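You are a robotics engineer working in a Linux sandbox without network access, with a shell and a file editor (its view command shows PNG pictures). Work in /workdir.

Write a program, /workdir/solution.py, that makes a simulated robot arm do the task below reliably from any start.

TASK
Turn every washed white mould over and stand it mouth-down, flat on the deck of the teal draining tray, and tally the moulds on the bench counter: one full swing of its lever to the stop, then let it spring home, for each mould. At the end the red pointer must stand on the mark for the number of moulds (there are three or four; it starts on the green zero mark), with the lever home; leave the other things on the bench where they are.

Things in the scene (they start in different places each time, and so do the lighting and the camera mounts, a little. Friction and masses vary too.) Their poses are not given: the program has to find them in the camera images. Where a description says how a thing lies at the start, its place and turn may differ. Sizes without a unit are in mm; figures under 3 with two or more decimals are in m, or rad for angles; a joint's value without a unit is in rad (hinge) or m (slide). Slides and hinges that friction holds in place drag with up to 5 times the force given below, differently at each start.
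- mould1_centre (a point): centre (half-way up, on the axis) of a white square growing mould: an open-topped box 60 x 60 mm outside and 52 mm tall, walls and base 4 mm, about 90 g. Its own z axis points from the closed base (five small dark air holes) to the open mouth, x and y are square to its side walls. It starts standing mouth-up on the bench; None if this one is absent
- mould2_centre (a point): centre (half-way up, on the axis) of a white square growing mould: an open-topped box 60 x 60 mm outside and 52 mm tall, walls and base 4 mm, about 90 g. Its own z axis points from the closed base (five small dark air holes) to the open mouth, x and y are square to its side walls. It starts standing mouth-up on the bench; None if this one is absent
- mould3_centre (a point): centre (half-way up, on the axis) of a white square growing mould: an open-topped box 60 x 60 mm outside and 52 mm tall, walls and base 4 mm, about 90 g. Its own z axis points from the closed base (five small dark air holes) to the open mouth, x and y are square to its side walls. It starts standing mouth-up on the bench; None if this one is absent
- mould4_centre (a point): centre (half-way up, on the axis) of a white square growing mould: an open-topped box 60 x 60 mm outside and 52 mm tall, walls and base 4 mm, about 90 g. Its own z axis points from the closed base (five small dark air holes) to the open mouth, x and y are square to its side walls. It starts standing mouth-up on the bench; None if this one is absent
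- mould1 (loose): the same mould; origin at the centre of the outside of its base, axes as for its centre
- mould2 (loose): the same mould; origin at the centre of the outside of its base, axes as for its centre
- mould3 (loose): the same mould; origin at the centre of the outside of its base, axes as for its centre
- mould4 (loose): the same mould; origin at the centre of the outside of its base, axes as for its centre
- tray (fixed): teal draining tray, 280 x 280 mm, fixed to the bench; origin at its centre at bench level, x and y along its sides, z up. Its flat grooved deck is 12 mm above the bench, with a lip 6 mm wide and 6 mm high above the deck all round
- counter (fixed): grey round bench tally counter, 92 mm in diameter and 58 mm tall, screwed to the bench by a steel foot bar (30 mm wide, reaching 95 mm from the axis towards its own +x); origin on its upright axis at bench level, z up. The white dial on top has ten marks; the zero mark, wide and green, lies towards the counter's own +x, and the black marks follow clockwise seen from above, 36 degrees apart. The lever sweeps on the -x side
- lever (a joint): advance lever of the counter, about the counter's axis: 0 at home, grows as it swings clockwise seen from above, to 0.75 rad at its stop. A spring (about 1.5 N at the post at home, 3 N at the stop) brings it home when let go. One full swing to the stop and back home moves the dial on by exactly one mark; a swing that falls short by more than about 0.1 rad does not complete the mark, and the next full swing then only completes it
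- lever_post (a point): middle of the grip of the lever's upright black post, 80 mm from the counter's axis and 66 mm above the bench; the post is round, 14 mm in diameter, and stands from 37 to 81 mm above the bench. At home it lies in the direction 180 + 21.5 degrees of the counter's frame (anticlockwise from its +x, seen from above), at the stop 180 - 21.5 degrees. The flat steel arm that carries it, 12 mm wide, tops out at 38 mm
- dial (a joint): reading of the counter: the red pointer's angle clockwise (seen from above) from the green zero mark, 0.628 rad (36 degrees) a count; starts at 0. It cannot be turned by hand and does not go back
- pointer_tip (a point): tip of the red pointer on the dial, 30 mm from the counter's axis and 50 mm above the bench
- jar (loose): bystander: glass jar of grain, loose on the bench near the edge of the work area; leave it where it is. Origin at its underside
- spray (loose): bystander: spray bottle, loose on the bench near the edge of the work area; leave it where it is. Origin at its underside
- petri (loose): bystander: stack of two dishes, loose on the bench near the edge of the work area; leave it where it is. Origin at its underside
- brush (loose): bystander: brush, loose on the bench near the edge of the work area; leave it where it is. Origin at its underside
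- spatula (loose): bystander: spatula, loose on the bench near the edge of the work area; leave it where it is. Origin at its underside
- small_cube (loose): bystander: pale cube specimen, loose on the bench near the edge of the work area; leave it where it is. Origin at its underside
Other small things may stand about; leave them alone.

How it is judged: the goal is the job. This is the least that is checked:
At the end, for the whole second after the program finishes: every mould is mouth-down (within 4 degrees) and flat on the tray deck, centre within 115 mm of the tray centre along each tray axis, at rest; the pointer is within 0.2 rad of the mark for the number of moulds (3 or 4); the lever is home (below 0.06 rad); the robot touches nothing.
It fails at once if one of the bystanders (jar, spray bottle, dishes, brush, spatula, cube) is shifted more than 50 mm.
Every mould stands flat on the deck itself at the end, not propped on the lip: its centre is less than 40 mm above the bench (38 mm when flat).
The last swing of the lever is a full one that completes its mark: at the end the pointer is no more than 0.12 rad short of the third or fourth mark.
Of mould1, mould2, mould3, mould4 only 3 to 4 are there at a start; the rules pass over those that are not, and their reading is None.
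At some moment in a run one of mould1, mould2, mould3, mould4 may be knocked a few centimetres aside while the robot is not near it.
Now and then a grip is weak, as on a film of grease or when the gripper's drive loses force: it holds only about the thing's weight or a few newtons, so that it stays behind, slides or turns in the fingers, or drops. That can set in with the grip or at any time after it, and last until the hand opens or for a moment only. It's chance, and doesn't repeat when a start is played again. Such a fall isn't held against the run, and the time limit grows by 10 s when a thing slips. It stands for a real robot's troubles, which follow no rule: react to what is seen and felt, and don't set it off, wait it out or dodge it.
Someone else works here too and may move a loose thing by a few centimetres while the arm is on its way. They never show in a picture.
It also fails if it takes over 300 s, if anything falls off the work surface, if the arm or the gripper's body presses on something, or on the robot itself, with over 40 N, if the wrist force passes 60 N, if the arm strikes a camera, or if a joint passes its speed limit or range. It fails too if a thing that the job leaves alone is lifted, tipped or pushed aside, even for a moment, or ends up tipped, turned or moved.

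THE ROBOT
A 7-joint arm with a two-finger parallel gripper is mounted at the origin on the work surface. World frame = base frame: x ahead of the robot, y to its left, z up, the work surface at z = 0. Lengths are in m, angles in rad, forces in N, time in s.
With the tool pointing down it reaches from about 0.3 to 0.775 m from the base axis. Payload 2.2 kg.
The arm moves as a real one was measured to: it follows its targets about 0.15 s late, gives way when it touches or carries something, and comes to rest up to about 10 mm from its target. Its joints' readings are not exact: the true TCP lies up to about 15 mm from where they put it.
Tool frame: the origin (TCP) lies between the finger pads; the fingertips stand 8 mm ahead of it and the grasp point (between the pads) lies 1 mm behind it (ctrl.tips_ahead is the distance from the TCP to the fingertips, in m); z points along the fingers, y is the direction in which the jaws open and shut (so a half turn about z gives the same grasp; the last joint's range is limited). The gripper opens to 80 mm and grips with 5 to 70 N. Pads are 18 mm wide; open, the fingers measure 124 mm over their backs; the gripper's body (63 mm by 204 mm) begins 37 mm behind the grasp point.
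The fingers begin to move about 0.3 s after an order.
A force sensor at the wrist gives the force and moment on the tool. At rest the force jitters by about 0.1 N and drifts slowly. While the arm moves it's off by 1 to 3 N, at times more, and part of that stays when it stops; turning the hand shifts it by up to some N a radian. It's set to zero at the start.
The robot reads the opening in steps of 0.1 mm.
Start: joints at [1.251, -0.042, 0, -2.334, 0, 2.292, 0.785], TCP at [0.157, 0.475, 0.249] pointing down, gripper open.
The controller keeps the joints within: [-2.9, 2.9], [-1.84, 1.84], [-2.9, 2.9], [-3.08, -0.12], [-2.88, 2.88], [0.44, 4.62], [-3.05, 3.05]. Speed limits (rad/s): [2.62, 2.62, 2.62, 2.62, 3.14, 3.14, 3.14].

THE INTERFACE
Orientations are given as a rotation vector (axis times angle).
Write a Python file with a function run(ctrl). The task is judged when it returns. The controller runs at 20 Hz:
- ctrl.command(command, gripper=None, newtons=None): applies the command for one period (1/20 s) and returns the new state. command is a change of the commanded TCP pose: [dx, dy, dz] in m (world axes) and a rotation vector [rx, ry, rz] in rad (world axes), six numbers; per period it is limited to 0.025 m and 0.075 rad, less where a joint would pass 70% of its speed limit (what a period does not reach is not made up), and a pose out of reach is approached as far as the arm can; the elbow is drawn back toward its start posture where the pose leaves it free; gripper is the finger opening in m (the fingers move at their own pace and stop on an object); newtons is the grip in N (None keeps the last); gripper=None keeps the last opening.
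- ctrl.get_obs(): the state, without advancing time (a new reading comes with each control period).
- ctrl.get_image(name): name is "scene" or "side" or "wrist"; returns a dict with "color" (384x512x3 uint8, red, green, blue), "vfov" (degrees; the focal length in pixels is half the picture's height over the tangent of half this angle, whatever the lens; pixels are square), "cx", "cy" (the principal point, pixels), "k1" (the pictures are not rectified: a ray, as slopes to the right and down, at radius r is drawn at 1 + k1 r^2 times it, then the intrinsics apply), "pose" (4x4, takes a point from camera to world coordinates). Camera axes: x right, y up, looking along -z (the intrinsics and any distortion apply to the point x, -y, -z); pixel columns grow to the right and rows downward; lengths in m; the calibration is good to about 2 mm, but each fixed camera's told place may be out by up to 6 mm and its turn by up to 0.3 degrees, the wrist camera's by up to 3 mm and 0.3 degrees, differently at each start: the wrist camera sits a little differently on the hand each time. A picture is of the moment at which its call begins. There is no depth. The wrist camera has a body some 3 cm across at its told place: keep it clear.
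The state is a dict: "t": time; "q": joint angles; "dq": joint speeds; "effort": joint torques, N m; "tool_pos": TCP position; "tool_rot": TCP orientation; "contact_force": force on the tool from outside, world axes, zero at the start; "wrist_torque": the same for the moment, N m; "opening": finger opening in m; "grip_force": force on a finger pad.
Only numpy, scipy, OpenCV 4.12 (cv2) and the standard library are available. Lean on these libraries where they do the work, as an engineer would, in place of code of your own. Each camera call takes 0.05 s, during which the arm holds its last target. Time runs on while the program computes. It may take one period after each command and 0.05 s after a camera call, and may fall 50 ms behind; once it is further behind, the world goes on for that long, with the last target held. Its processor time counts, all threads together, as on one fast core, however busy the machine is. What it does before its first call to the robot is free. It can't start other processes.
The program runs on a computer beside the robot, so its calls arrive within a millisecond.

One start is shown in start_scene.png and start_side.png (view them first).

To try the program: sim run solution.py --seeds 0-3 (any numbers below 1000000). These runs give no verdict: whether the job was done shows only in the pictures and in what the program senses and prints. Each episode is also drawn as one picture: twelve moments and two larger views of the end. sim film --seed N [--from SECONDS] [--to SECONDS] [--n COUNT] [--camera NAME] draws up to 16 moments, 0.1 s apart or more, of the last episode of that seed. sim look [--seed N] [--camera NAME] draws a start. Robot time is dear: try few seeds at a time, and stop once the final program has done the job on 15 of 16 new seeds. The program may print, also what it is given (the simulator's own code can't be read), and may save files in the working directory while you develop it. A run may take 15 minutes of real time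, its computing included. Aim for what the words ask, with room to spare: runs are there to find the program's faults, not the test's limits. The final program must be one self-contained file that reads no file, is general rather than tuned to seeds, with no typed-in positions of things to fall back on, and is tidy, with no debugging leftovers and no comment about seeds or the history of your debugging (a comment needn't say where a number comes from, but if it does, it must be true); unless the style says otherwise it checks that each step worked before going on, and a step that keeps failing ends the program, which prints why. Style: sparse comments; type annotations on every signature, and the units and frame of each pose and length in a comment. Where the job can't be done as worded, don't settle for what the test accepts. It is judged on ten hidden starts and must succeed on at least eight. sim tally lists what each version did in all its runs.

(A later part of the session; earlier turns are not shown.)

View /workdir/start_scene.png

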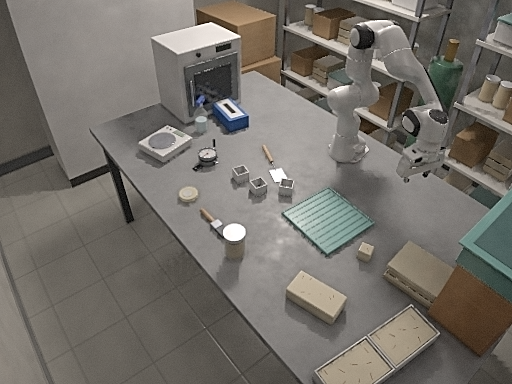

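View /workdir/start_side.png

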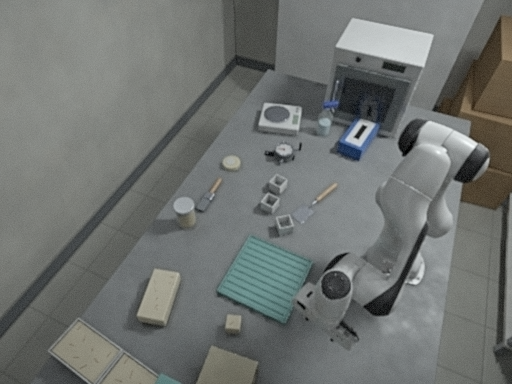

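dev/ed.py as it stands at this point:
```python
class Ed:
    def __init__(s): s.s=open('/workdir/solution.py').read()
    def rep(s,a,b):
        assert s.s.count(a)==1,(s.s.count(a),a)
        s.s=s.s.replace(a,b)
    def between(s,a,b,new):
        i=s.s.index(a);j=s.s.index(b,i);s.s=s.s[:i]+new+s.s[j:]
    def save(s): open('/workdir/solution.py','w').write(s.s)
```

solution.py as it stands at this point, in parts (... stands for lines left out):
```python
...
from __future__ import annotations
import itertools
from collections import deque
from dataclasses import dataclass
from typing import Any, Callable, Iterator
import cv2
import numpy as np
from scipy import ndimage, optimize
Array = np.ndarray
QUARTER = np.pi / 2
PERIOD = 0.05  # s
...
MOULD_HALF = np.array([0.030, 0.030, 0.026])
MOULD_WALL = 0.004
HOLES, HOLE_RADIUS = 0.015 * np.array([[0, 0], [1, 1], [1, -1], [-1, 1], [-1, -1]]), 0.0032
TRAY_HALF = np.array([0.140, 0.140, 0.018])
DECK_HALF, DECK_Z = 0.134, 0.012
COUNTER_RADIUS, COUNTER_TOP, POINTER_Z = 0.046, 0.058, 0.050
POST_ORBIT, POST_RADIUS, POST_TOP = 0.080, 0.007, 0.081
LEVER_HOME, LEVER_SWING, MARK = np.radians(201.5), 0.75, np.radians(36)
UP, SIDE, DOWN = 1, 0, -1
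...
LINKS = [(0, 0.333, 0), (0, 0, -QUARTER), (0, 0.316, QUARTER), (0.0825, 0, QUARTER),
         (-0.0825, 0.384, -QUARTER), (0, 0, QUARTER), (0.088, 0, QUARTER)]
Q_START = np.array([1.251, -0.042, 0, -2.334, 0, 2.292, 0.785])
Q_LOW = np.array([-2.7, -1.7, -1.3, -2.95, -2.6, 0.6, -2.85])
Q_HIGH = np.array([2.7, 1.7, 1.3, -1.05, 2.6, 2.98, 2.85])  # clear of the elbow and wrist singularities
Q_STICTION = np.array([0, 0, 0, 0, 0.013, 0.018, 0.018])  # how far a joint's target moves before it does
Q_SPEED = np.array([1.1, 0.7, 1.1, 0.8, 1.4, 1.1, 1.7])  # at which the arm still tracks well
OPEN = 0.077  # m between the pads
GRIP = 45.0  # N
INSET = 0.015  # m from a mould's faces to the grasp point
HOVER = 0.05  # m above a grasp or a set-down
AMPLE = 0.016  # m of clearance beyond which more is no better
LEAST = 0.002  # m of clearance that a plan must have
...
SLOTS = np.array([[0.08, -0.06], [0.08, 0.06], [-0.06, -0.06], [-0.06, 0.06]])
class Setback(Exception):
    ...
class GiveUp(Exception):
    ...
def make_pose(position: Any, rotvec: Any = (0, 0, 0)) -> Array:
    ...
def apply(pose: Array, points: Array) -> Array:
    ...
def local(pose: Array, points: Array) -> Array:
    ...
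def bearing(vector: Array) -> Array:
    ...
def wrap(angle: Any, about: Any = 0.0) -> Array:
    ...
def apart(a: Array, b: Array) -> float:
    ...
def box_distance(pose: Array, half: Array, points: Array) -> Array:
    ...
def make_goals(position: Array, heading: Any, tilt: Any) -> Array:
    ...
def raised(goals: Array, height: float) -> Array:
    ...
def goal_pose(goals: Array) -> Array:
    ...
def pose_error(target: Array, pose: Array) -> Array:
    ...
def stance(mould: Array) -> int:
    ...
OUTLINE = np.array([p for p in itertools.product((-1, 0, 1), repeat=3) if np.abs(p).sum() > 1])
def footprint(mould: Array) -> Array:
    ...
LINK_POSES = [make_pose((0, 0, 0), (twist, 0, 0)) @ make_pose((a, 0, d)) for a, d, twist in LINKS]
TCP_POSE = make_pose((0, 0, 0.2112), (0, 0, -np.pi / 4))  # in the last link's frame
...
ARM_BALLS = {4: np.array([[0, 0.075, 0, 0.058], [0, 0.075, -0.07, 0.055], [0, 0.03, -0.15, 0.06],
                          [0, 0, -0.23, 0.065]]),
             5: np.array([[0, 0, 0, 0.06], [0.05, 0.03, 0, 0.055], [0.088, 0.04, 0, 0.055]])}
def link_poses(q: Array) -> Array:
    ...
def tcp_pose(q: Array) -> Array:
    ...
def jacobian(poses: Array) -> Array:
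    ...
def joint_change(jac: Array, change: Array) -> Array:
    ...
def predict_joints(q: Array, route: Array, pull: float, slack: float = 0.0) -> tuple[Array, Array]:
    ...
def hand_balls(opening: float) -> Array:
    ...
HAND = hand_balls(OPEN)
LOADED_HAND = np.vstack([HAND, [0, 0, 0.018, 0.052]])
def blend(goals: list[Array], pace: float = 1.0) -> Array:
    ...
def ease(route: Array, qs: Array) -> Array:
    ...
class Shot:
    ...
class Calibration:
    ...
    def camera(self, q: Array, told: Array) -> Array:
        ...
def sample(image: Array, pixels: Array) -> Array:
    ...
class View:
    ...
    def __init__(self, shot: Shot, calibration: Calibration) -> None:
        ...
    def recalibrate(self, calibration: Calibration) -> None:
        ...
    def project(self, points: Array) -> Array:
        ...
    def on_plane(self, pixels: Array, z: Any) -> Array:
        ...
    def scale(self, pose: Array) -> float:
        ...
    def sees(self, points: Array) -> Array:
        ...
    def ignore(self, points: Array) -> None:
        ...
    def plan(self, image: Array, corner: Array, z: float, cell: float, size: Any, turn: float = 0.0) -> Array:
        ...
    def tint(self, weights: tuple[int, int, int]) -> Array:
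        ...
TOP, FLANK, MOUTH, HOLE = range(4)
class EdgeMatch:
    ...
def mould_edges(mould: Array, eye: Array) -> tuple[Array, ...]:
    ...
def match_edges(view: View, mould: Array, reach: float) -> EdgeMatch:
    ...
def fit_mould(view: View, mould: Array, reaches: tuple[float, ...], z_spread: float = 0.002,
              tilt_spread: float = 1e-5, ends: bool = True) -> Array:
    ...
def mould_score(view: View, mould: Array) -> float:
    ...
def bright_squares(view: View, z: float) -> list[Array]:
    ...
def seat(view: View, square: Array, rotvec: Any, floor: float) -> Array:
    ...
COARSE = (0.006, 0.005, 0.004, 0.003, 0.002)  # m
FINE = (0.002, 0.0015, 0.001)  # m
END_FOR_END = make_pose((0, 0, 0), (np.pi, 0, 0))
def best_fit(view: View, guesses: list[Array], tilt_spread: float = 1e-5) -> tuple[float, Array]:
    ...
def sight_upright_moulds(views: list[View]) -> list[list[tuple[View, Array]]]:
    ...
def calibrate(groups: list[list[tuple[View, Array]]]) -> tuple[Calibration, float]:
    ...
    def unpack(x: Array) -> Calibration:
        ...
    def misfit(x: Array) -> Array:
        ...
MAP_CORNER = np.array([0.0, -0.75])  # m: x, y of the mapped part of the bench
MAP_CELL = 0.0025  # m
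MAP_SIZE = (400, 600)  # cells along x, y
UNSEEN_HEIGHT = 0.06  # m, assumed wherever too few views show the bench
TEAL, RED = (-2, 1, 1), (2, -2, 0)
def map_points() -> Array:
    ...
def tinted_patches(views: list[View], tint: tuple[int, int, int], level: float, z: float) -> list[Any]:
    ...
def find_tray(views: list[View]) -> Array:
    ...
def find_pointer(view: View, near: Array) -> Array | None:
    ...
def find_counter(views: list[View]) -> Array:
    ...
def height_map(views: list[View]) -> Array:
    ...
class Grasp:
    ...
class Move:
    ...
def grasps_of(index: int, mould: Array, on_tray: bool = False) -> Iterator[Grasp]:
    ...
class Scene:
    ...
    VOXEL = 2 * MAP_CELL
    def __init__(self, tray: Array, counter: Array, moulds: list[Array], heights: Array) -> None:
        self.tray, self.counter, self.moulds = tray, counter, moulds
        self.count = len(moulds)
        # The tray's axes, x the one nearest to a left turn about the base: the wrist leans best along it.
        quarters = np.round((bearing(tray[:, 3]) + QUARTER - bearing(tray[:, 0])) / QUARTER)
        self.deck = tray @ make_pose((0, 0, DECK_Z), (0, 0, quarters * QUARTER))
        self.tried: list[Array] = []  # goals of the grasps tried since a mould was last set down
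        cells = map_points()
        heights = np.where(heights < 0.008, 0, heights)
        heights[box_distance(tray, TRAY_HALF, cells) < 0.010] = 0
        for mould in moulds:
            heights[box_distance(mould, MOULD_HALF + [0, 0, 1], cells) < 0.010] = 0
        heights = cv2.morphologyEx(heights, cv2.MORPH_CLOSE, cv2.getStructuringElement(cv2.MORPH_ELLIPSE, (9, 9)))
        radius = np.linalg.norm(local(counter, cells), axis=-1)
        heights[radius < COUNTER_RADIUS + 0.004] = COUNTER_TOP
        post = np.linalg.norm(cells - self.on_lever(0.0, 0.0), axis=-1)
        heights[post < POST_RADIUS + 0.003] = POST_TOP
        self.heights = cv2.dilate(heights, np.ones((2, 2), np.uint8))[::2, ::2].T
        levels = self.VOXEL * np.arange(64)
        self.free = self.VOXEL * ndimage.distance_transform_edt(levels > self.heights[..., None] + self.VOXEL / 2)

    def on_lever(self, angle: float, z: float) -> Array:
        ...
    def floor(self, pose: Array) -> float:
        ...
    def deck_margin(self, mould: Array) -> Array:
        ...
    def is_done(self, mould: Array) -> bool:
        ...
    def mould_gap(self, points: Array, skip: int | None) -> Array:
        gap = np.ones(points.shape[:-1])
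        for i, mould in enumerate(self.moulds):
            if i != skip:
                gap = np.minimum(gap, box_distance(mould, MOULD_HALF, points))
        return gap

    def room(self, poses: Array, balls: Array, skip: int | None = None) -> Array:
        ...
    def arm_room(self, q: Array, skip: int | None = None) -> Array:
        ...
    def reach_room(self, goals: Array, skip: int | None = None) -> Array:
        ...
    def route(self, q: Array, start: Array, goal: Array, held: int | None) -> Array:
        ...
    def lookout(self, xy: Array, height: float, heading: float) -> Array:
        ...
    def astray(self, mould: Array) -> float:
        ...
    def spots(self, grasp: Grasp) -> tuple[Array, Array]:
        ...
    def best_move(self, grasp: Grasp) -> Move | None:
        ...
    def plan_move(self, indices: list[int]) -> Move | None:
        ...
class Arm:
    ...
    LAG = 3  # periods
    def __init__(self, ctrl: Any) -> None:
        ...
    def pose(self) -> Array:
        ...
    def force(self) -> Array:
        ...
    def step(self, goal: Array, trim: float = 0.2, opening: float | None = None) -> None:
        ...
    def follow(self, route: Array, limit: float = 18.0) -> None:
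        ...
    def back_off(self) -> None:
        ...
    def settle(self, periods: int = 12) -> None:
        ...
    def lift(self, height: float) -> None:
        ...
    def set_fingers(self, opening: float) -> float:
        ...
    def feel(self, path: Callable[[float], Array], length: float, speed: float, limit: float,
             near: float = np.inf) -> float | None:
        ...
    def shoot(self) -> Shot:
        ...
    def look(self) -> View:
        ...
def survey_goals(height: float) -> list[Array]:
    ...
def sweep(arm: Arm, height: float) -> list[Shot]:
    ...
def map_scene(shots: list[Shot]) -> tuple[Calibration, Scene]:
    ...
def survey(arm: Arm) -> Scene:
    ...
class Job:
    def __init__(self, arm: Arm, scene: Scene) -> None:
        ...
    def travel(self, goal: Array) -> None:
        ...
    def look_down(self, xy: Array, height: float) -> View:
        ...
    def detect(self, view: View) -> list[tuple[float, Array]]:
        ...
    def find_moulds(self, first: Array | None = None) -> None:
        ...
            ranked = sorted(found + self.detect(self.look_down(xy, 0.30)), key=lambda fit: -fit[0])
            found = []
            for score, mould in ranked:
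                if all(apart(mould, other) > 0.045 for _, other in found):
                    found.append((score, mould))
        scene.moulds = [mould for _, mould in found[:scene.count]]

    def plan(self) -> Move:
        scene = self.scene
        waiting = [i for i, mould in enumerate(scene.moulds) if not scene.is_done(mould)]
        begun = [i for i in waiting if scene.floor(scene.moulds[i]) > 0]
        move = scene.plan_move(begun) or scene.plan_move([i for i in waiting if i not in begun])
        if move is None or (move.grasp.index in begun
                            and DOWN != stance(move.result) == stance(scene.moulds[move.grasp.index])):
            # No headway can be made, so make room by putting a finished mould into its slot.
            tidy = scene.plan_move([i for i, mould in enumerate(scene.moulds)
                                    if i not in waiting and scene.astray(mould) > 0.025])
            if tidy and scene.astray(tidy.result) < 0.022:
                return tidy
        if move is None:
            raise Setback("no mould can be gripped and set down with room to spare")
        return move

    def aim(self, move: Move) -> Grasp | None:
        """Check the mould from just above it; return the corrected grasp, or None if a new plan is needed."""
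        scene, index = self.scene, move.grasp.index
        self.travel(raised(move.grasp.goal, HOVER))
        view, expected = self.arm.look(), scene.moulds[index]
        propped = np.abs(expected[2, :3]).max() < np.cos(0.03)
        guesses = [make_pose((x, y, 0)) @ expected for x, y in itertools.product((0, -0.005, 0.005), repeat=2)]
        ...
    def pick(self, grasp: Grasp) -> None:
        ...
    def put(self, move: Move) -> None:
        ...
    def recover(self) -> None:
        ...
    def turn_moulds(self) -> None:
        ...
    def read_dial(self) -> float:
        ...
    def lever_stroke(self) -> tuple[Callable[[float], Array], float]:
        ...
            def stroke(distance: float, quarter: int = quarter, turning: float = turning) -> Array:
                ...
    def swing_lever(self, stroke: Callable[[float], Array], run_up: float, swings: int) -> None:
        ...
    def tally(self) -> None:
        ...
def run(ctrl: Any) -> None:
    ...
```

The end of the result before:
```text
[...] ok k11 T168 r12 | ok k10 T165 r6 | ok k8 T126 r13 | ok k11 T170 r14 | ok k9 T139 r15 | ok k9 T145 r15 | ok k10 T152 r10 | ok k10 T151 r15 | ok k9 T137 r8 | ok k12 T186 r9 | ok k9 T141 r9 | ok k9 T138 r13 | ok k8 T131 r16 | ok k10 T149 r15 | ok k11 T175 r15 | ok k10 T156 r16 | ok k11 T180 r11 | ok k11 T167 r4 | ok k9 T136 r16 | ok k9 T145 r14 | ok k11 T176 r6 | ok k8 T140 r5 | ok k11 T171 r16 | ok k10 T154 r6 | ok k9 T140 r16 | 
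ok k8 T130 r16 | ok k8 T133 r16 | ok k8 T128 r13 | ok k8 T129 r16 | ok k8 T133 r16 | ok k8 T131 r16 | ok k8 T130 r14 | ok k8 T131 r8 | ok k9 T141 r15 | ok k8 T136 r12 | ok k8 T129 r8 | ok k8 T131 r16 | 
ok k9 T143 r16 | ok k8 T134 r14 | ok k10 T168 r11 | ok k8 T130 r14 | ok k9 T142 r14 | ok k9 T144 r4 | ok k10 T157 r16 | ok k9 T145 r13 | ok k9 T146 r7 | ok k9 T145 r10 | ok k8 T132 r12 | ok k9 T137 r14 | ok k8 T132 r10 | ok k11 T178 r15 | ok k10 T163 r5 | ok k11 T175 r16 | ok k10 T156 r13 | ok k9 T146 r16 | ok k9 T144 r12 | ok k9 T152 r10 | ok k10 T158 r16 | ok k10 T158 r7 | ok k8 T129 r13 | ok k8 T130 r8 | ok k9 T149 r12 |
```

```bash
cd /workdir; python3 - <<'E'
import sys;sys.path.insert(0,'dev')
from ed import Ed
e=Ed()
e.rep("        return gap\n","        return gap + self.nudge\n")
e.rep("        self.tried: list","        self.nudge = 0.0  # m by which the hand may push other moulds aside\n        self.tried: list")
e.between("    def plan(self) -> Move:","    def aim(",'''    def plan(self) -> Move:
        """The next move: moulds already on the tray go first, and others are nudged only as a last resort."""
        scene = self.scene
        waiting = [i for i, mould in enumerate(scene.moulds) if not scene.is_done(mould)]
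        begun = [i for i in waiting if scene.floor(scene.moulds[i]) > 0]
        astray = [i for i, mould in enumerate(scene.moulds) if i not in waiting and scene.astray(mould) > 0.025]
        for nudge in (0.0, 0.006):
            scene.nudge = nudge
            move = scene.plan_move(begun) or scene.plan_move([i for i in waiting if i not in begun])
            idle = move is None or (move.grasp.index in begun
                                    and DOWN != stance(move.result) == stance(scene.moulds[move.grasp.index]))
            if idle and (tidy := scene.plan_move(astray)) and scene.astray(tidy.result) < 0.022:
                return tidy
            if move:
                return move
        raise Setback("no mould can be gripped and set down with room to spare")

''')
e.save()
E
cat > dev/inject.py <<'E'

# ======== fault injection
import random
_cmd=Rec.command
def _c(s,d,g=None,n=None):
    if not hasattr(s,'k'): s.k=0;s.h=0;s.plan={};s.rng=random.Random(time.time());s.pick=s.rng.sample(range(1,7),3)
    if s.arm.holding:
        if s.h==0:
            s.k+=1;s.ev=(s.rng.choice(['drop','drop','blip','blip']),s.rng.randint(5,110)) if s.k in s.pick else None
        s.h+=1
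        if s.ev:
            kind,at=s.ev
            if s.h==at: print(f"[{s.arm.state['t']:.1f}] INJECT",kind,s.arm.goal)
            L=4 if kind=='drop' else 2
            if at<=s.h<at+L: g=.068 if kind=='drop' else .0607;n=5
            elif s.h>=at+L:
                g=0.0
                if kind=='blip':n=5
    else: s.h=0
    return _cmd(s,d,g,n)
Rec.command=_c
E
cat solution.py dev/tail.py dev/inject.py > dev/run.py; sim run dev/run.py --seeds 3,4,5,7 | grep -v 'feel 0.0[2389]'
```

```text
seed 3: ran (159.42 s, 16.12 s of it while the program computed)
  peaks (forces smoothed over 0.04 s; joint_speed as a share of its limit): {'wrist_N': 4.93, 'joint_speed': 0.52}; upsets: ['mould1 was moved 25 mm at 25.2 s', 'mould4 knocked at 36.8 s']
  printed:
    cal [ 0.     7.083  4.501 -3.113 19.223 -4.478 -3.11 ] [-0.466  0.91  -0.47 ] tray [0.441 0.274] counter [ 0.597 -0.295] [array([ 0.447, -0.004,  0.026]), array([ 0.419, -0.111,  0.026]), array([ 0.496, -0.19 ,  0.026]), array([ 0.665, -0.026,  0.026])]
    [17.4] plan m3 [ 0.667 -0.011  0.037  1.427  0.524] room 13 -> [ 0.441  0.263  0.057  1.605 -1.047] merit 22 cpu 0.15
    [27.1] aim [-0.38  -0.241  1.22  -4.33   0.   ] sc 0.89 cpu 0.33
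    [37.7] plan m3 [0.44  0.285 0.057 1.605 0.524] room 16 -> [ 0.498  0.341  0.049  1.605 -1.047] merit 31 cpu 0.06
    [40.5] aim [ 0.333  0.35   0.455 10.953  0.   ] sc 0.85 cpu 0.33
    [45.5] INJECT blip [ 0.477  0.321  0.132  1.609 -0.475]
    46 s: the mould slipped out of the fingers
    [49.4] detect ['0.99 -1@[478. 301.  40.] t0'] cpu 0.44
    [50.5] detect ['0.99 -1@[478. 300.  40.] t0'] cpu 0.78
    [52.7] detect ['0.99 1@[434.  18.  26.] t0', '0.94 1@[ 416. -108.   26.] t0', '0.95 1@[ 478. -129.   25.] t0'] cpu 0.35
    [52.7] plan m0 [0.437 0.032 0.037 1.368 0.524] room 16 -> [ 0.36   0.28   0.057  1.605 -1.047] merit 25 cpu 0.25
    [54.9] aim [-0.182 -0.502  0.523  0.059  0.   ] sc 0.95 cpu 0.25
    [65.6] plan m0 [0.359 0.302 0.057 1.605 0.524] room 16 -> [ 0.503  0.201  0.049  1.605 -1.047] merit 23 cpu 0.20
    [69.0] aim [ 0.252 -0.864  0.442 25.068  0.   ] sc 0.94 cpu 0.29
    [75.5] INJECT drop [ 0.503  0.201  0.099  1.605 -1.047]
    76 s: the mould slipped out of the fingers
    [79.8] detect ['0.98 -1@[478. 300.  40.] t0', '0.99 -1@[528. 206.  41.] t0'] cpu 0.31
    [80.9] detect ['0.99 -1@[478. 300.  40.] t0', '0.98 -1@[529. 206.  40.] t0'] cpu 0.70
    [82.1] detect ['0.98 -1@[478. 300.  39.] t0'] cpu 0.67
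    [84.3] detect ['0.95 1@[ 416. -109.   26.] t0', '0.96 1@[ 478. -128.   26.] t0'] cpu 0.28
    [84.3] plan m2 [ 0.49  -0.137  0.037 -0.62   0.524] room 16 -> [ 0.36   0.28   0.057  1.605 -1.047] merit 21 cpu 0.14
    [87.9] aim [-0.092  0.152  1.064 -3.598  0.   ] sc 0.93 cpu 0.32
    [93.2] INJECT blip [ 0.447 -0.     0.167  0.108  0.008]
    94 s: the mould slipped out of the fingers
    [96.6] detect ['0.97 0@[475. 103.  32.] t0'] cpu 0.38
    [98.0] detect ['0.99 -1@[478. 300.  40.] t0', '0.99 -1@[529. 206.  40.] t0', '0.93 0@[475. 104.  32.] t0', '0.84 0@[384. 496.  -7.] t9'] cpu 0.77
    [98.0] plan m2 [0.475 0.103 0.047 1.817 0.   ] room 16 -> [0.36  0.291 0.057 1.605 0.   ] merit 14 cpu 0.08
    [100.5] aim None sc 0.90 cpu 0.25
    [100.5] plan m2 [ 0.478  0.093  0.046 -1.318  0.524] room 16 -> [ 0.383  0.197  0.049  1.605 -1.047] merit 19 cpu 0.18
    [105.4] aim [  0.111  -0.092  -0.331 -12.622  -0.   ] sc 0.98 cpu 0.38
    [120.7] detect ['0.98 -1@[529. 206.  40.] t0', '0.99 -1@[478. 300.  39.] t0', '0.98 -1@[382. 214.  40.] t0'] cpu 0.79
    [122.4] detect [] cpu 0.38
    122 s: there is no clear route
    [124.3] detect [] cpu 0.51
    [125.7] detect ['0.99 -1@[478. 300.  39.] t0', '0.98 -1@[529. 206.  40.] t0', '0.99 -1@[382. 214.  40.] t0'] cpu 0.52
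    [127.3] detect [] cpu 0.37
    127 s: there is no clear route
    [129.4] detect [] cpu 0.60
    [131.0] detect ['0.99 -1@[478. 301.  39.] t0', '0.98 -1@[529. 206.  40.] t0', '0.98 -1@[382. 214.  40.] t0'] cpu 0.79
    [132.6] detect [] cpu 0.48
    133 s: there is no clear route
    [134.6] detect [] cpu 0.56
    [136.1] detect ['0.98 -1@[382. 214.  40.] t0', '0.99 -1@[478. 300.  39.] t0', '0.99 -1@[529. 206.  40.] t0'] cpu 0.75
    [137.8] detect [] cpu 0.32
    138 s: there is no clear route
    [139.6] detect [] cpu 0.54
    [141.1] detect ['0.99 -1@[382. 214.  40.] t0', '0.99 -1@[478. 300.  39.] t0', '0.99 -1@[529. 206.  40.] t0'] cpu 0.70
    [142.7] detect [] cpu 0.35
    143 s: there is no clear route
    [144.6] detect [] cpu 0.55
    [145.9] detect ['0.98 -1@[382. 214.  40.] t0', '0.99 -1@[478. 300.  39.] t0', '0.99 -1@[529. 206.  40.] t0'] cpu 0.71
    [147.6] detect [] cpu 0.54
    148 s: there is no clear route
    [149.6] detect [] cpu 0.67
    [151.1] detect ['0.98 -1@[382. 214.  40.] t0', '0.99 -1@[478. 300.  39.] t0', '0.99 -1@[529. 206.  40.] t0'] cpu 0.79
    [152.8] detect [] cpu 0.48
    153 s: there is no clear route
    [154.7] detect [] cpu 0.46
    [156.1] detect ['0.98 -1@[382. 214.  40.] t0', '0.99 -1@[478. 300.  39.] t0', '0.99 -1@[529. 206.  40.] t0'] cpu 0.68
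    [157.8] detect [] cpu 0.30
    158 s: there is no clear route
    stopped: turning the moulds keeps failing
    /workdir/dev/r_22109909.pkl
seed 4: ran (218.37 s, 10.88 s of it while the program computed)
  peaks (forces smoothed over 0.04 s; joint_speed as a share of its limit): {'wrist_N': 20.59, 'joint_speed': 0.5}
  printed:
    cal [ 0.     6.301  5.184 -3.889 18.972 -3.848 -0.306] [-0.289 -0.613  2.571] tray [0.424 0.36 ] counter [ 0.565 -0.318] [array([0.545, 0.077, 0.026]), array([ 0.534, -0.138,  0.026]), array([ 0.633, -0.08 ,  0.026]), array([0.683, 0.032, 0.026])]
    [17.4] plan m2 [ 0.642 -0.092  0.037 -0.97   0.349] room 16 -> [ 0.426  0.349  0.057  1.742 -1.222] merit 20 cpu 0.15
    [27.5] aim [ 0.602  0.58   1.707  2.005 -0.   ] sc 0.96 cpu 0.28
    31 s: the mould slipped out of the fingers
    [34.3] detect ['0.98 1@[683.  33.  27.] t0', '0.95 1@[ 534. -137.   26.] t0', '0.98 1@[638. -79.  27.] t0'] cpu 0.65
    [36.8] detect [] cpu 0.51
    [38.6] detect ['0.99 1@[545.  78.  27.] t0', '0.97 1@[ 534. -137.   27.] t0', '0.99 1@[683.  33.  26.] t0', '0.99 1@[637. -80.  27.] t0'] cpu 0.41
    [38.6] plan m0 [0.545 0.093 0.038 1.548 0.524] room 9 -> [ 0.426  0.349  0.057  1.742 -1.047] merit 19 cpu 0.14
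    [41.6] aim [ 0.532 -1.148  0.309 -1.097 -0.   ] sc 0.97 cpu 0.29
    [51.9] plan m0 [0.422 0.371 0.057 1.742 0.524] room 16 -> [ 0.354  0.414  0.049  1.742 -1.047] merit 31 cpu 0.04
    [54.6] aim [ 0.524 -0.273  1.518 -0.906 -0.   ] sc 0.99 cpu 0.30
    [66.8] detect ['0.96 -1@[352. 429.  39.] t0'] cpu 0.34
    [69.1] detect ['1.00 1@[684.  31.  27.] t0', '0.99 1@[638. -82.  27.] t0'] cpu 0.23
    [70.5] detect ['0.93 1@[ 535. -139.   27.] t0', '0.96 1@[684.  32.  26.] t0', '0.97 1@[638. -81.  27.] t0'] cpu 0.47
    [70.5] plan m1 [ 0.646 -0.094  0.038 -0.992  0.349] room 15 -> [ 0.429  0.33   0.057  1.742 -1.222] merit 19 cpu 0.11
    [74.8] aim [-0.087  1.892  1.121 10.913 -0.   ] sc 0.93 cpu 0.27
    [87.8] plan m1 [0.425 0.351 0.057 1.742 0.436] room 16 -> [ 0.472  0.434  0.049  1.742 -1.134] merit 31 cpu 0.05
    [90.6] aim [  0.835  -0.876   1.3   -15.84   -0.   ] sc 0.98 cpu 0.30
    [96.9] INJECT drop [ 0.472  0.434  0.105  1.742 -1.134]
    98 s: the mould slipped out of the fingers
    [101.4] detect ['0.99 -1@[475. 444.  41.] t0', '0.97 -1@[352. 429.  40.] t0'] cpu 0.60
    [102.7] detect ['0.97 -1@[352. 429.  39.] t0', '0.94 -1@[475. 444.  39.] t0'] cpu 0.31
    [103.4] detect ['0.95 -1@[475. 444.  39.] t0', '0.98 -1@[352. 428.  40.] t0'] cpu 0.37
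    [105.7] detect ['1.00 1@[683.  31.  27.] t0'] cpu 0.14
    [107.0] detect ['0.95 1@[ 535. -139.   26.] t0', '0.96 1@[684.  32.  26.] t0'] cpu 0.47
    [107.0] plan m3 [ 0.533 -0.124  0.037  1.661  0.524] room 16 -> [ 0.432  0.31   0.057  1.742 -1.047] merit 23 cpu 0.08
    [109.2] aim [ -0.13    0.267   0.462 -10.072   0.   ] sc 0.91 cpu 0.26
    [113.9] INJECT drop [ 0.507 -0.009  0.137  1.675  0.109]
    115 s: the mould slipped out of the fingers
    [117.4] detect ['1.00 0@[464. 163.  31.] t0'] cpu 0.56
    [118.8] detect ['0.97 -1@[475. 444.  39.] t0', '0.97 -1@[351. 429.  39.] t0'] cpu 0.56
    [121.2] detect ['0.99 1@[683.  31.  26.] t0'] cpu 0.17
    [121.2] plan m1 [ 0.686  0.016  0.037 -1.405  0.611] room 15 -> [ 0.432  0.31   0.057  1.742 -0.96 ] merit 19 cpu 0.14
    [126.0] aim [ 0.2    2.026  1.438  0.804 -0.   ] sc 0.76 cpu 0.36
    [139.7] plan m1 [0.429 0.332 0.057 1.742 0.524] room 16 -> [ 0.374  0.296  0.049  1.742 -1.047] merit 21 cpu 0.10
    [142.3] aim [ 0.445 -0.611  1.267 -0.58  -0.   ] sc 0.97 cpu 0.29
    [154.3] detect ['0.97 -1@[372. 310.  39.] t0', '0.98 -1@[352. 429.  39.] t0', '0.93 -1@[475. 444.  39.] t0', '0.88 0@[464. 163.  30.] t0'] cpu 0.18
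    [154.3] plan m3 [0.464 0.163 0.045 1.382 0.   ] room 16 -> [0.49  0.331 0.057 1.742 0.   ] merit 13 cpu 0.02
    [155.8] aim [-0.567  0.569  0.224 -4.902  0.   ] sc 0.79 cpu 0.18
    [164.8] plan m3 [ 0.492  0.32   0.057 -1.4    0.524] room 16 -> [ 0.496  0.296  0.049  1.742 -1.047] merit 20 cpu 0.14
    [169.5] aim [ 0.956 -0.298  1.521 20.9    0.   ] sc 0.92 cpu 0.39
    [185.3] detect ['0.99 -1@[493. 312.  40.] t0', '0.97 -1@[372. 310.  39.] t0', '0.98 -1@[352. 428.  40.] t0', '0.97 -1@[475. 444.  39.] t0'] cpu 0.24
    [188.5] read_dial 0.017691339577930735 cpu 0.11
    [213.5] read_dial 3.9934283480824666 cpu 0.10
    the dial reads 3.99
    [216.6] detect ['0.99 -1@[493. 312.  39.] t0', '0.96 -1@[372. 310.  39.] t0', '0.98 -1@[351. 429.  40.] t0', '0.96 -1@[475. 444.  39.] t0'] cpu 0.46
    4 moulds are mouth-down on the tray and tallied
    /workdir/dev/r_22116384.pkl
seed 5: ran (210.52 s, 11.97 s of it while the program computed)
  peaks (forces smoothed over 0.04 s; joint_speed as a share of its limit): {'wrist_N': 14.74, 'joint_speed': 0.54}; upsets: ['mould4 knocked at 61.9 s']
  printed:
    cal [ 0.     6.581  4.336 -3.26  19.513 -4.345 -5.673] [-0.915  0.602  1.38 ] tray [0.514 0.312] counter [ 0.444 -0.441] [array([0.489, 0.083, 0.026]), array([ 0.465, -0.105,  0.026]), array([ 0.639, -0.175,  0.026]), array([ 0.596, -0.01 ,  0.026])]
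    [17.4] plan m0 [0.49  0.098 0.037 1.506 0.524] room 16 -> [ 0.512  0.301  0.057  1.463 -1.047] merit 28 cpu 0.14
    [28.1] aim [-1.768 -0.043 -0.436  3.14   0.   ] sc 0.99 cpu 0.31
    [34.8] INJECT blip [ 0.512  0.301  0.107  1.463 -1.047]
    35 s: the mould slipped out of the fingers
    [39.2] detect ['1.00 0@[511. 301.  44.] t0'] cpu 0.42
    [39.9] detect ['1.00 0@[511. 301.  44.] t0'] cpu 0.53
    [41.8] detect ['0.95 1@[594.  -9.  27.] t0', '0.96 1@[ 463. -104.   27.] t0'] cpu 0.23
    [43.5] detect ['0.98 1@[ 463. -104.   26.] t0', '0.99 1@[ 637. -174.   27.] t0'] cpu 0.28
    [43.5] plan m0 [0.511 0.301 0.059 1.412 0.   ] room 16 -> [0.514 0.312 0.057 1.987 0.   ] merit -20 cpu 0.08
    [46.2] aim None sc 0.98 cpu 0.23
    [46.2] plan m0 [0.513 0.312 0.058 1.414 0.524] room 16 -> [ 0.58   0.37   0.049  1.463 -1.047] merit 31 cpu 0.05
    [47.8] aim [-0.215 -0.504 -0.569 -3.503 -0.   ] sc 0.90 cpu 0.23
    [59.6] detect ['0.98 -1@[582. 386.  40.] t0'] cpu 0.55
    [61.8] detect ['0.97 1@[594.  -9.  27.] t0', '1.00 1@[ 463. -104.   27.] t0', '0.98 1@[ 638. -174.   27.] t0'] cpu 0.38
    [61.8] plan m3 [0.606 0.001 0.038 0.659 0.524] room 15 -> [ 0.51   0.281  0.057  1.463 -1.047] merit 24 cpu 0.10
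    [64.0] aim [  0.334  -0.953  -0.708 -13.044  -0.   ] sc 0.81 cpu 0.24
    [69.4] INJECT drop [ 0.527  0.231  0.137  1.463 -0.225]
    70 s: the mould slipped out of the fingers
    [73.3] detect ['0.99 1@[523. 280.  39.] t0'] cpu 0.60
    [74.5] detect ['0.98 -1@[582. 387.  39.] t0', '0.98 1@[523. 281.  40.] t0'] cpu 0.68
    [76.7] detect ['0.99 1@[ 463. -104.   27.] t0'] cpu 0.28
    [78.2] detect ['0.98 1@[ 462. -104.   26.] t0', '0.98 1@[ 655. -212.   27.] t0'] cpu 0.33
    [78.2] plan m1 [0.524 0.295 0.05  1.482 0.349] room 16 -> [ 0.51   0.281  0.057  1.463 -1.222] merit 29 cpu 0.06
    [80.8] aim [-0.075  0.031 -0.506 -0.296  0.   ] sc 1.00 cpu 0.26
    [91.0] plan m1 [0.513 0.303 0.057 1.463 0.524] room 16 -> [ 0.461  0.383  0.049  1.463 -1.047] merit 31 cpu 0.03
    [93.9] aim [-0.764  0.097 -0.021 -0.349  0.   ] sc 0.96 cpu 0.25
    [99.0] INJECT blip [ 0.482  0.35   0.159  1.463 -0.396]
    100 s: the mould slipped out of the fingers
    [102.7] detect ['0.98 -1@[582. 387.  40.] t0', '0.99 -1@[470. 337.  41.] t0'] cpu 0.46
    [103.9] detect ['0.98 -1@[582. 386.  40.] t0', '0.99 -1@[470. 336.  40.] t0'] cpu 0.77
    [105.1] detect ['0.98 -1@[582. 387.  40.] t0', '0.97 -1@[470. 336.  40.] t0'] cpu 0.53
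    [107.3] detect ['0.99 1@[ 463. -104.   27.] t0', '0.98 1@[ 655. -212.   27.] t0'] cpu 0.26
    [107.3] plan m0 [ 0.475 -0.095  0.038  0.649  0.524] room 13 -> [ 0.524  0.219  0.057  1.463 -1.047] merit 18 cpu 0.17
    [109.5] aim [ 0.392 -0.578 -1.405 -2.155 -0.   ] sc 0.77 cpu 0.26
    [120.1] plan m0 [0.526 0.241 0.057 1.463 0.436] room 16 -> [ 0.565  0.231  0.049  1.463 -1.134] merit 23 cpu 0.08
    [122.7] aim [-1.007 -0.004 -0.128  3.291  0.   ] sc 0.99 cpu 0.27
    [134.4] detect ['0.98 -1@[567. 246.  40.] t0', '0.98 -1@[582. 386.  40.] t0', '0.98 -1@[470. 336.  40.] t0'] cpu 0.53
    [137.1] detect ['0.99 1@[ 655. -212.   27.] t0'] cpu 0.27
    [137.1] plan m0 [ 0.655 -0.212  0.038  2.687  0.   ] room 16 -> [0.465 0.237 0.049 1.463 0.   ] merit 0 cpu 0.08
    [139.3] aim [-0.964 -1.151  0.204 -2.629 -0.   ] sc 0.98 cpu 0.26
    [149.3] plan m0 [0.45  0.238 0.049 3.034 0.611] room 10 -> [ 0.444  0.228  0.057  1.463 -0.96 ] merit 17 cpu 0.11
    [152.1] aim [-0.512 -0.569 -0.67  22.822 -0.   ] sc 0.78 cpu 0.32
    [163.2] plan m0 [0.447 0.25  0.057 1.463 0.349] room 16 -> [ 0.446  0.244  0.049  1.463 -1.222] merit 20 cpu 0.03
    [165.9] aim [-0.667 -1.701 -0.107  6.359 -0.   ] sc 1.00 cpu 0.22
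    [178.4] detect ['0.97 -1@[567. 246.  39.] t0', '0.99 -1@[582. 386.  40.] t0', '0.99 -1@[470. 336.  40.] t0', '0.98 -1@[447. 258.  41.] t0'] cpu 0.56
    [181.8] read_dial 0.0005840929748265391 cpu 0.13
    [205.7] read_dial 3.9803737334243166 cpu 0.06
    the dial reads 3.98
    [208.8] detect ['0.96 -1@[567. 246.  39.] t0', '0.99 -1@[583. 386.  39.] t0', '0.97 -1@[470. 336.  39.] t0', '0.98 -1@[447. 258.  40.] t0'] cpu 0.49
    4 moulds are mouth-down on the tray and tallied
    /workdir/dev/r_22113938.pkl
seed 7: ran (229.25 s, 13.2 s of it while the program computed)
  peaks (forces smoothed over 0.04 s; joint_speed as a share of its limit): {'wrist_N': 17.99, 'joint_speed': 0.56}; upsets: ['mould2 knocked at 35.4 s']
  printed:
    cal [-0.     7.22   3.932 -2.826 19.648 -4.38  -0.062] [0.839 0.359 0.304] tray [0.422 0.259] counter [ 0.464 -0.402] [array([ 0.471, -0.189,  0.026]), array([ 0.648, -0.206,  0.026]), array([0.642, 0.059, 0.026]), array([ 0.565, -0.016,  0.026])]
    [17.4] plan m2 [ 0.657  0.057  0.037 -0.079  0.436] room 16 -> [ 0.42   0.248  0.057  1.461 -1.134] merit 25 cpu 0.14
    [28.2] aim [-0.758  1.062  1.243 11.587  0.   ] sc 0.95 cpu 0.28
    [32.4] INJECT drop [ 0.63   0.079  0.137 -0.068  0.436]
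    33 s: the mould slipped out of the fingers
    [36.5] detect ['1.00 1@[580.  92.  27.] t0', '0.99 1@[565. -16.  27.] t0'] cpu 0.43
    [37.9] detect ['0.93 1@[580.  92.  26.] t0'] cpu 0.75
    [39.8] detect ['0.96 1@[580.  92.  27.] t0', '0.93 1@[565. -16.  27.] t0'] cpu 0.53
    [41.3] detect ['0.97 1@[565. -16.  26.] t0', '0.97 1@[ 648. -206.   27.] t0', '0.93 1@[ 471. -189.   26.] t0'] cpu 0.49
    [41.3] plan m0 [ 0.579  0.077  0.038 -1.651  0.349] room 16 -> [ 0.42   0.248  0.057  1.461 -1.222] merit 24 cpu 0.13
    [44.5] aim [-0.045  0.594  0.205 -4.321  0.   ] sc 0.94 cpu 0.31
    [58.4] plan m0 [0.423 0.27  0.057 1.461 0.524] room 16 -> [ 0.369  0.33   0.049  1.461 -1.047] merit 31 cpu 0.05
    [61.8] aim [0.905 5.395 1.511 5.941 0.   ] sc 0.97 cpu 0.31
    [64.9] INJECT drop [0.424 0.275 0.086 1.467 0.524]
    66 s: the mould slipped out of the fingers
    [68.9] detect ['0.98 1@[432. 326.  38.] t0'] cpu 0.51
    [69.7] detect ['0.97 1@[432. 326.  39.] t0'] cpu 0.58
    [70.6] detect ['0.97 1@[432. 326.  38.] t0'] cpu 0.45
    [72.9] detect ['0.97 1@[ 649. -206.   27.] t0', '0.98 1@[566. -16.  27.] t0', '0.94 1@[ 472. -189.   27.] t0'] cpu 0.37
    [72.9] plan m1 [0.417 0.33  0.049 2.91  0.524] room 16 -> [ 0.42   0.248  0.057  1.461 -1.047] merit 30 cpu 0.08
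    [75.8] aim [-0.052 -0.015  0.67   0.838  0.   ] sc 1.00 cpu 0.24
    [86.8] plan m1 [0.423 0.27  0.057 1.461 0.524] room 16 -> [ 0.369  0.33   0.049  1.461 -1.047] merit 31 cpu 0.05
    [90.4] aim [ 0.057 -0.978  0.954  6.513 -0.   ] sc 0.97 cpu 0.33
    [95.8] INJECT blip [ 0.392  0.304  0.133  1.464 -0.388]
    96 s: the mould slipped out of the fingers
    [99.8] detect ['0.99 -1@[388. 285.  40.] t0'] cpu 0.66
    [101.0] detect ['0.99 -1@[388. 285.  40.] t0'] cpu 0.52
    [103.2] detect ['0.99 1@[ 648. -206.   27.] t0', '0.98 1@[566. -16.  27.] t0', '0.93 1@[ 472. -189.   27.] t0'] cpu 0.30
    [103.2] plan m3 [ 0.485 -0.182  0.038  0.496  0.524] room 16 -> [ 0.502  0.259  0.057  1.461 -1.047] merit 21 cpu 0.21
    [105.5] aim [-0.684  0.325  0.674  2.69   0.   ] sc 0.95 cpu 0.26
    [116.4] plan m3 [0.504 0.281 0.057 1.461 0.733] room 16 -> [ 0.505  0.33   0.049  3.032 -0.838] merit 26 cpu 0.20
    [119.4] aim [-0.075  0.09   1.602  4.462 -0.   ] sc 0.96 cpu 0.29
    [132.0] detect ['0.99 -1@[388. 285.  40.] t0', '0.92 -1@[490. 330.  39.] t0'] cpu 0.66
    [134.4] detect ['0.96 1@[565. -15.  27.] t0', '0.97 1@[ 648. -206.   26.] t0'] cpu 0.27
    [134.4] plan m1 [ 0.655 -0.193  0.037  1.107  0.349] room 12 -> [ 0.431  0.166  0.057  1.461 -1.222] merit 16 cpu 0.23
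    [136.3] aim [-0.744  0.129  1.434 -3.149  0.   ] sc 0.89 cpu 0.22
    [146.6] plan m1 [0.434 0.188 0.057 1.461 0.436] room 16 -> [ 0.473  0.177  0.049  1.461 -1.134] merit 23 cpu 0.09
    [149.7] aim [-0.293 -0.398  1.164  5.739  0.   ] sc 0.93 cpu 0.29
    [162.2] detect ['0.99 -1@[388. 284.  40.] t0', '0.98 -1@[474. 194.  39.] t0', '0.94 -1@[490. 329.  39.] t0'] cpu 0.61
    [164.1] detect ['0.98 1@[565. -16.  27.] t0'] cpu 0.25
    [164.1] plan m2 [ 0.58  -0.02   0.038 -0.315  0.436] room 10 -> [ 0.332  0.177  0.057  1.461 -1.134] merit 13 cpu 0.12
    [167.2] aim [-1.151  0.608  0.557 -0.738 -0.   ] sc 0.88 cpu 0.32
    [179.6] plan m2 [0.334 0.199 0.057 1.461 0.436] room 15 -> [ 0.354  0.191  0.049  1.461 -1.134] merit 21 cpu 0.03
    [183.0] aim [ 0.001 -0.775  0.849 -7.531 -0.   ] sc 0.91 cpu 0.24
    [196.2] detect ['0.99 -1@[388. 284.  41.] t0', '0.98 -1@[474. 194.  40.] t0', '0.94 -1@[490. 329.  39.] t0', '0.99 -1@[356. 206.  40.] t0'] cpu 0.45
    [199.6] read_dial -0.004032430811316096 cpu 0.10
    [224.3] read_dial 3.9957480349925567 cpu 0.08
    the dial reads 4.00
    [227.3] detect ['0.99 -1@[388. 284.  40.] t0', '0.98 -1@[474. 194.  40.] t0', '0.94 -1@[490. 329.  39.] t0', '0.98 -1@[356. 206.  39.] t0'] cpu 0.67
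    4 moulds are mouth-down on the tray and tallied
    /workdir/dev/r_22114876.pkl
seed 3 drawn, picture: /workdir/pics/film_20_3.png
seed 4 drawn, picture: /workdir/pics/film_20_4.png
seed 5 drawn, picture: /workdir/pics/film_20_5.png
seed 7 drawn, picture: /workdir/pics/film_20_7.png
4 run
```

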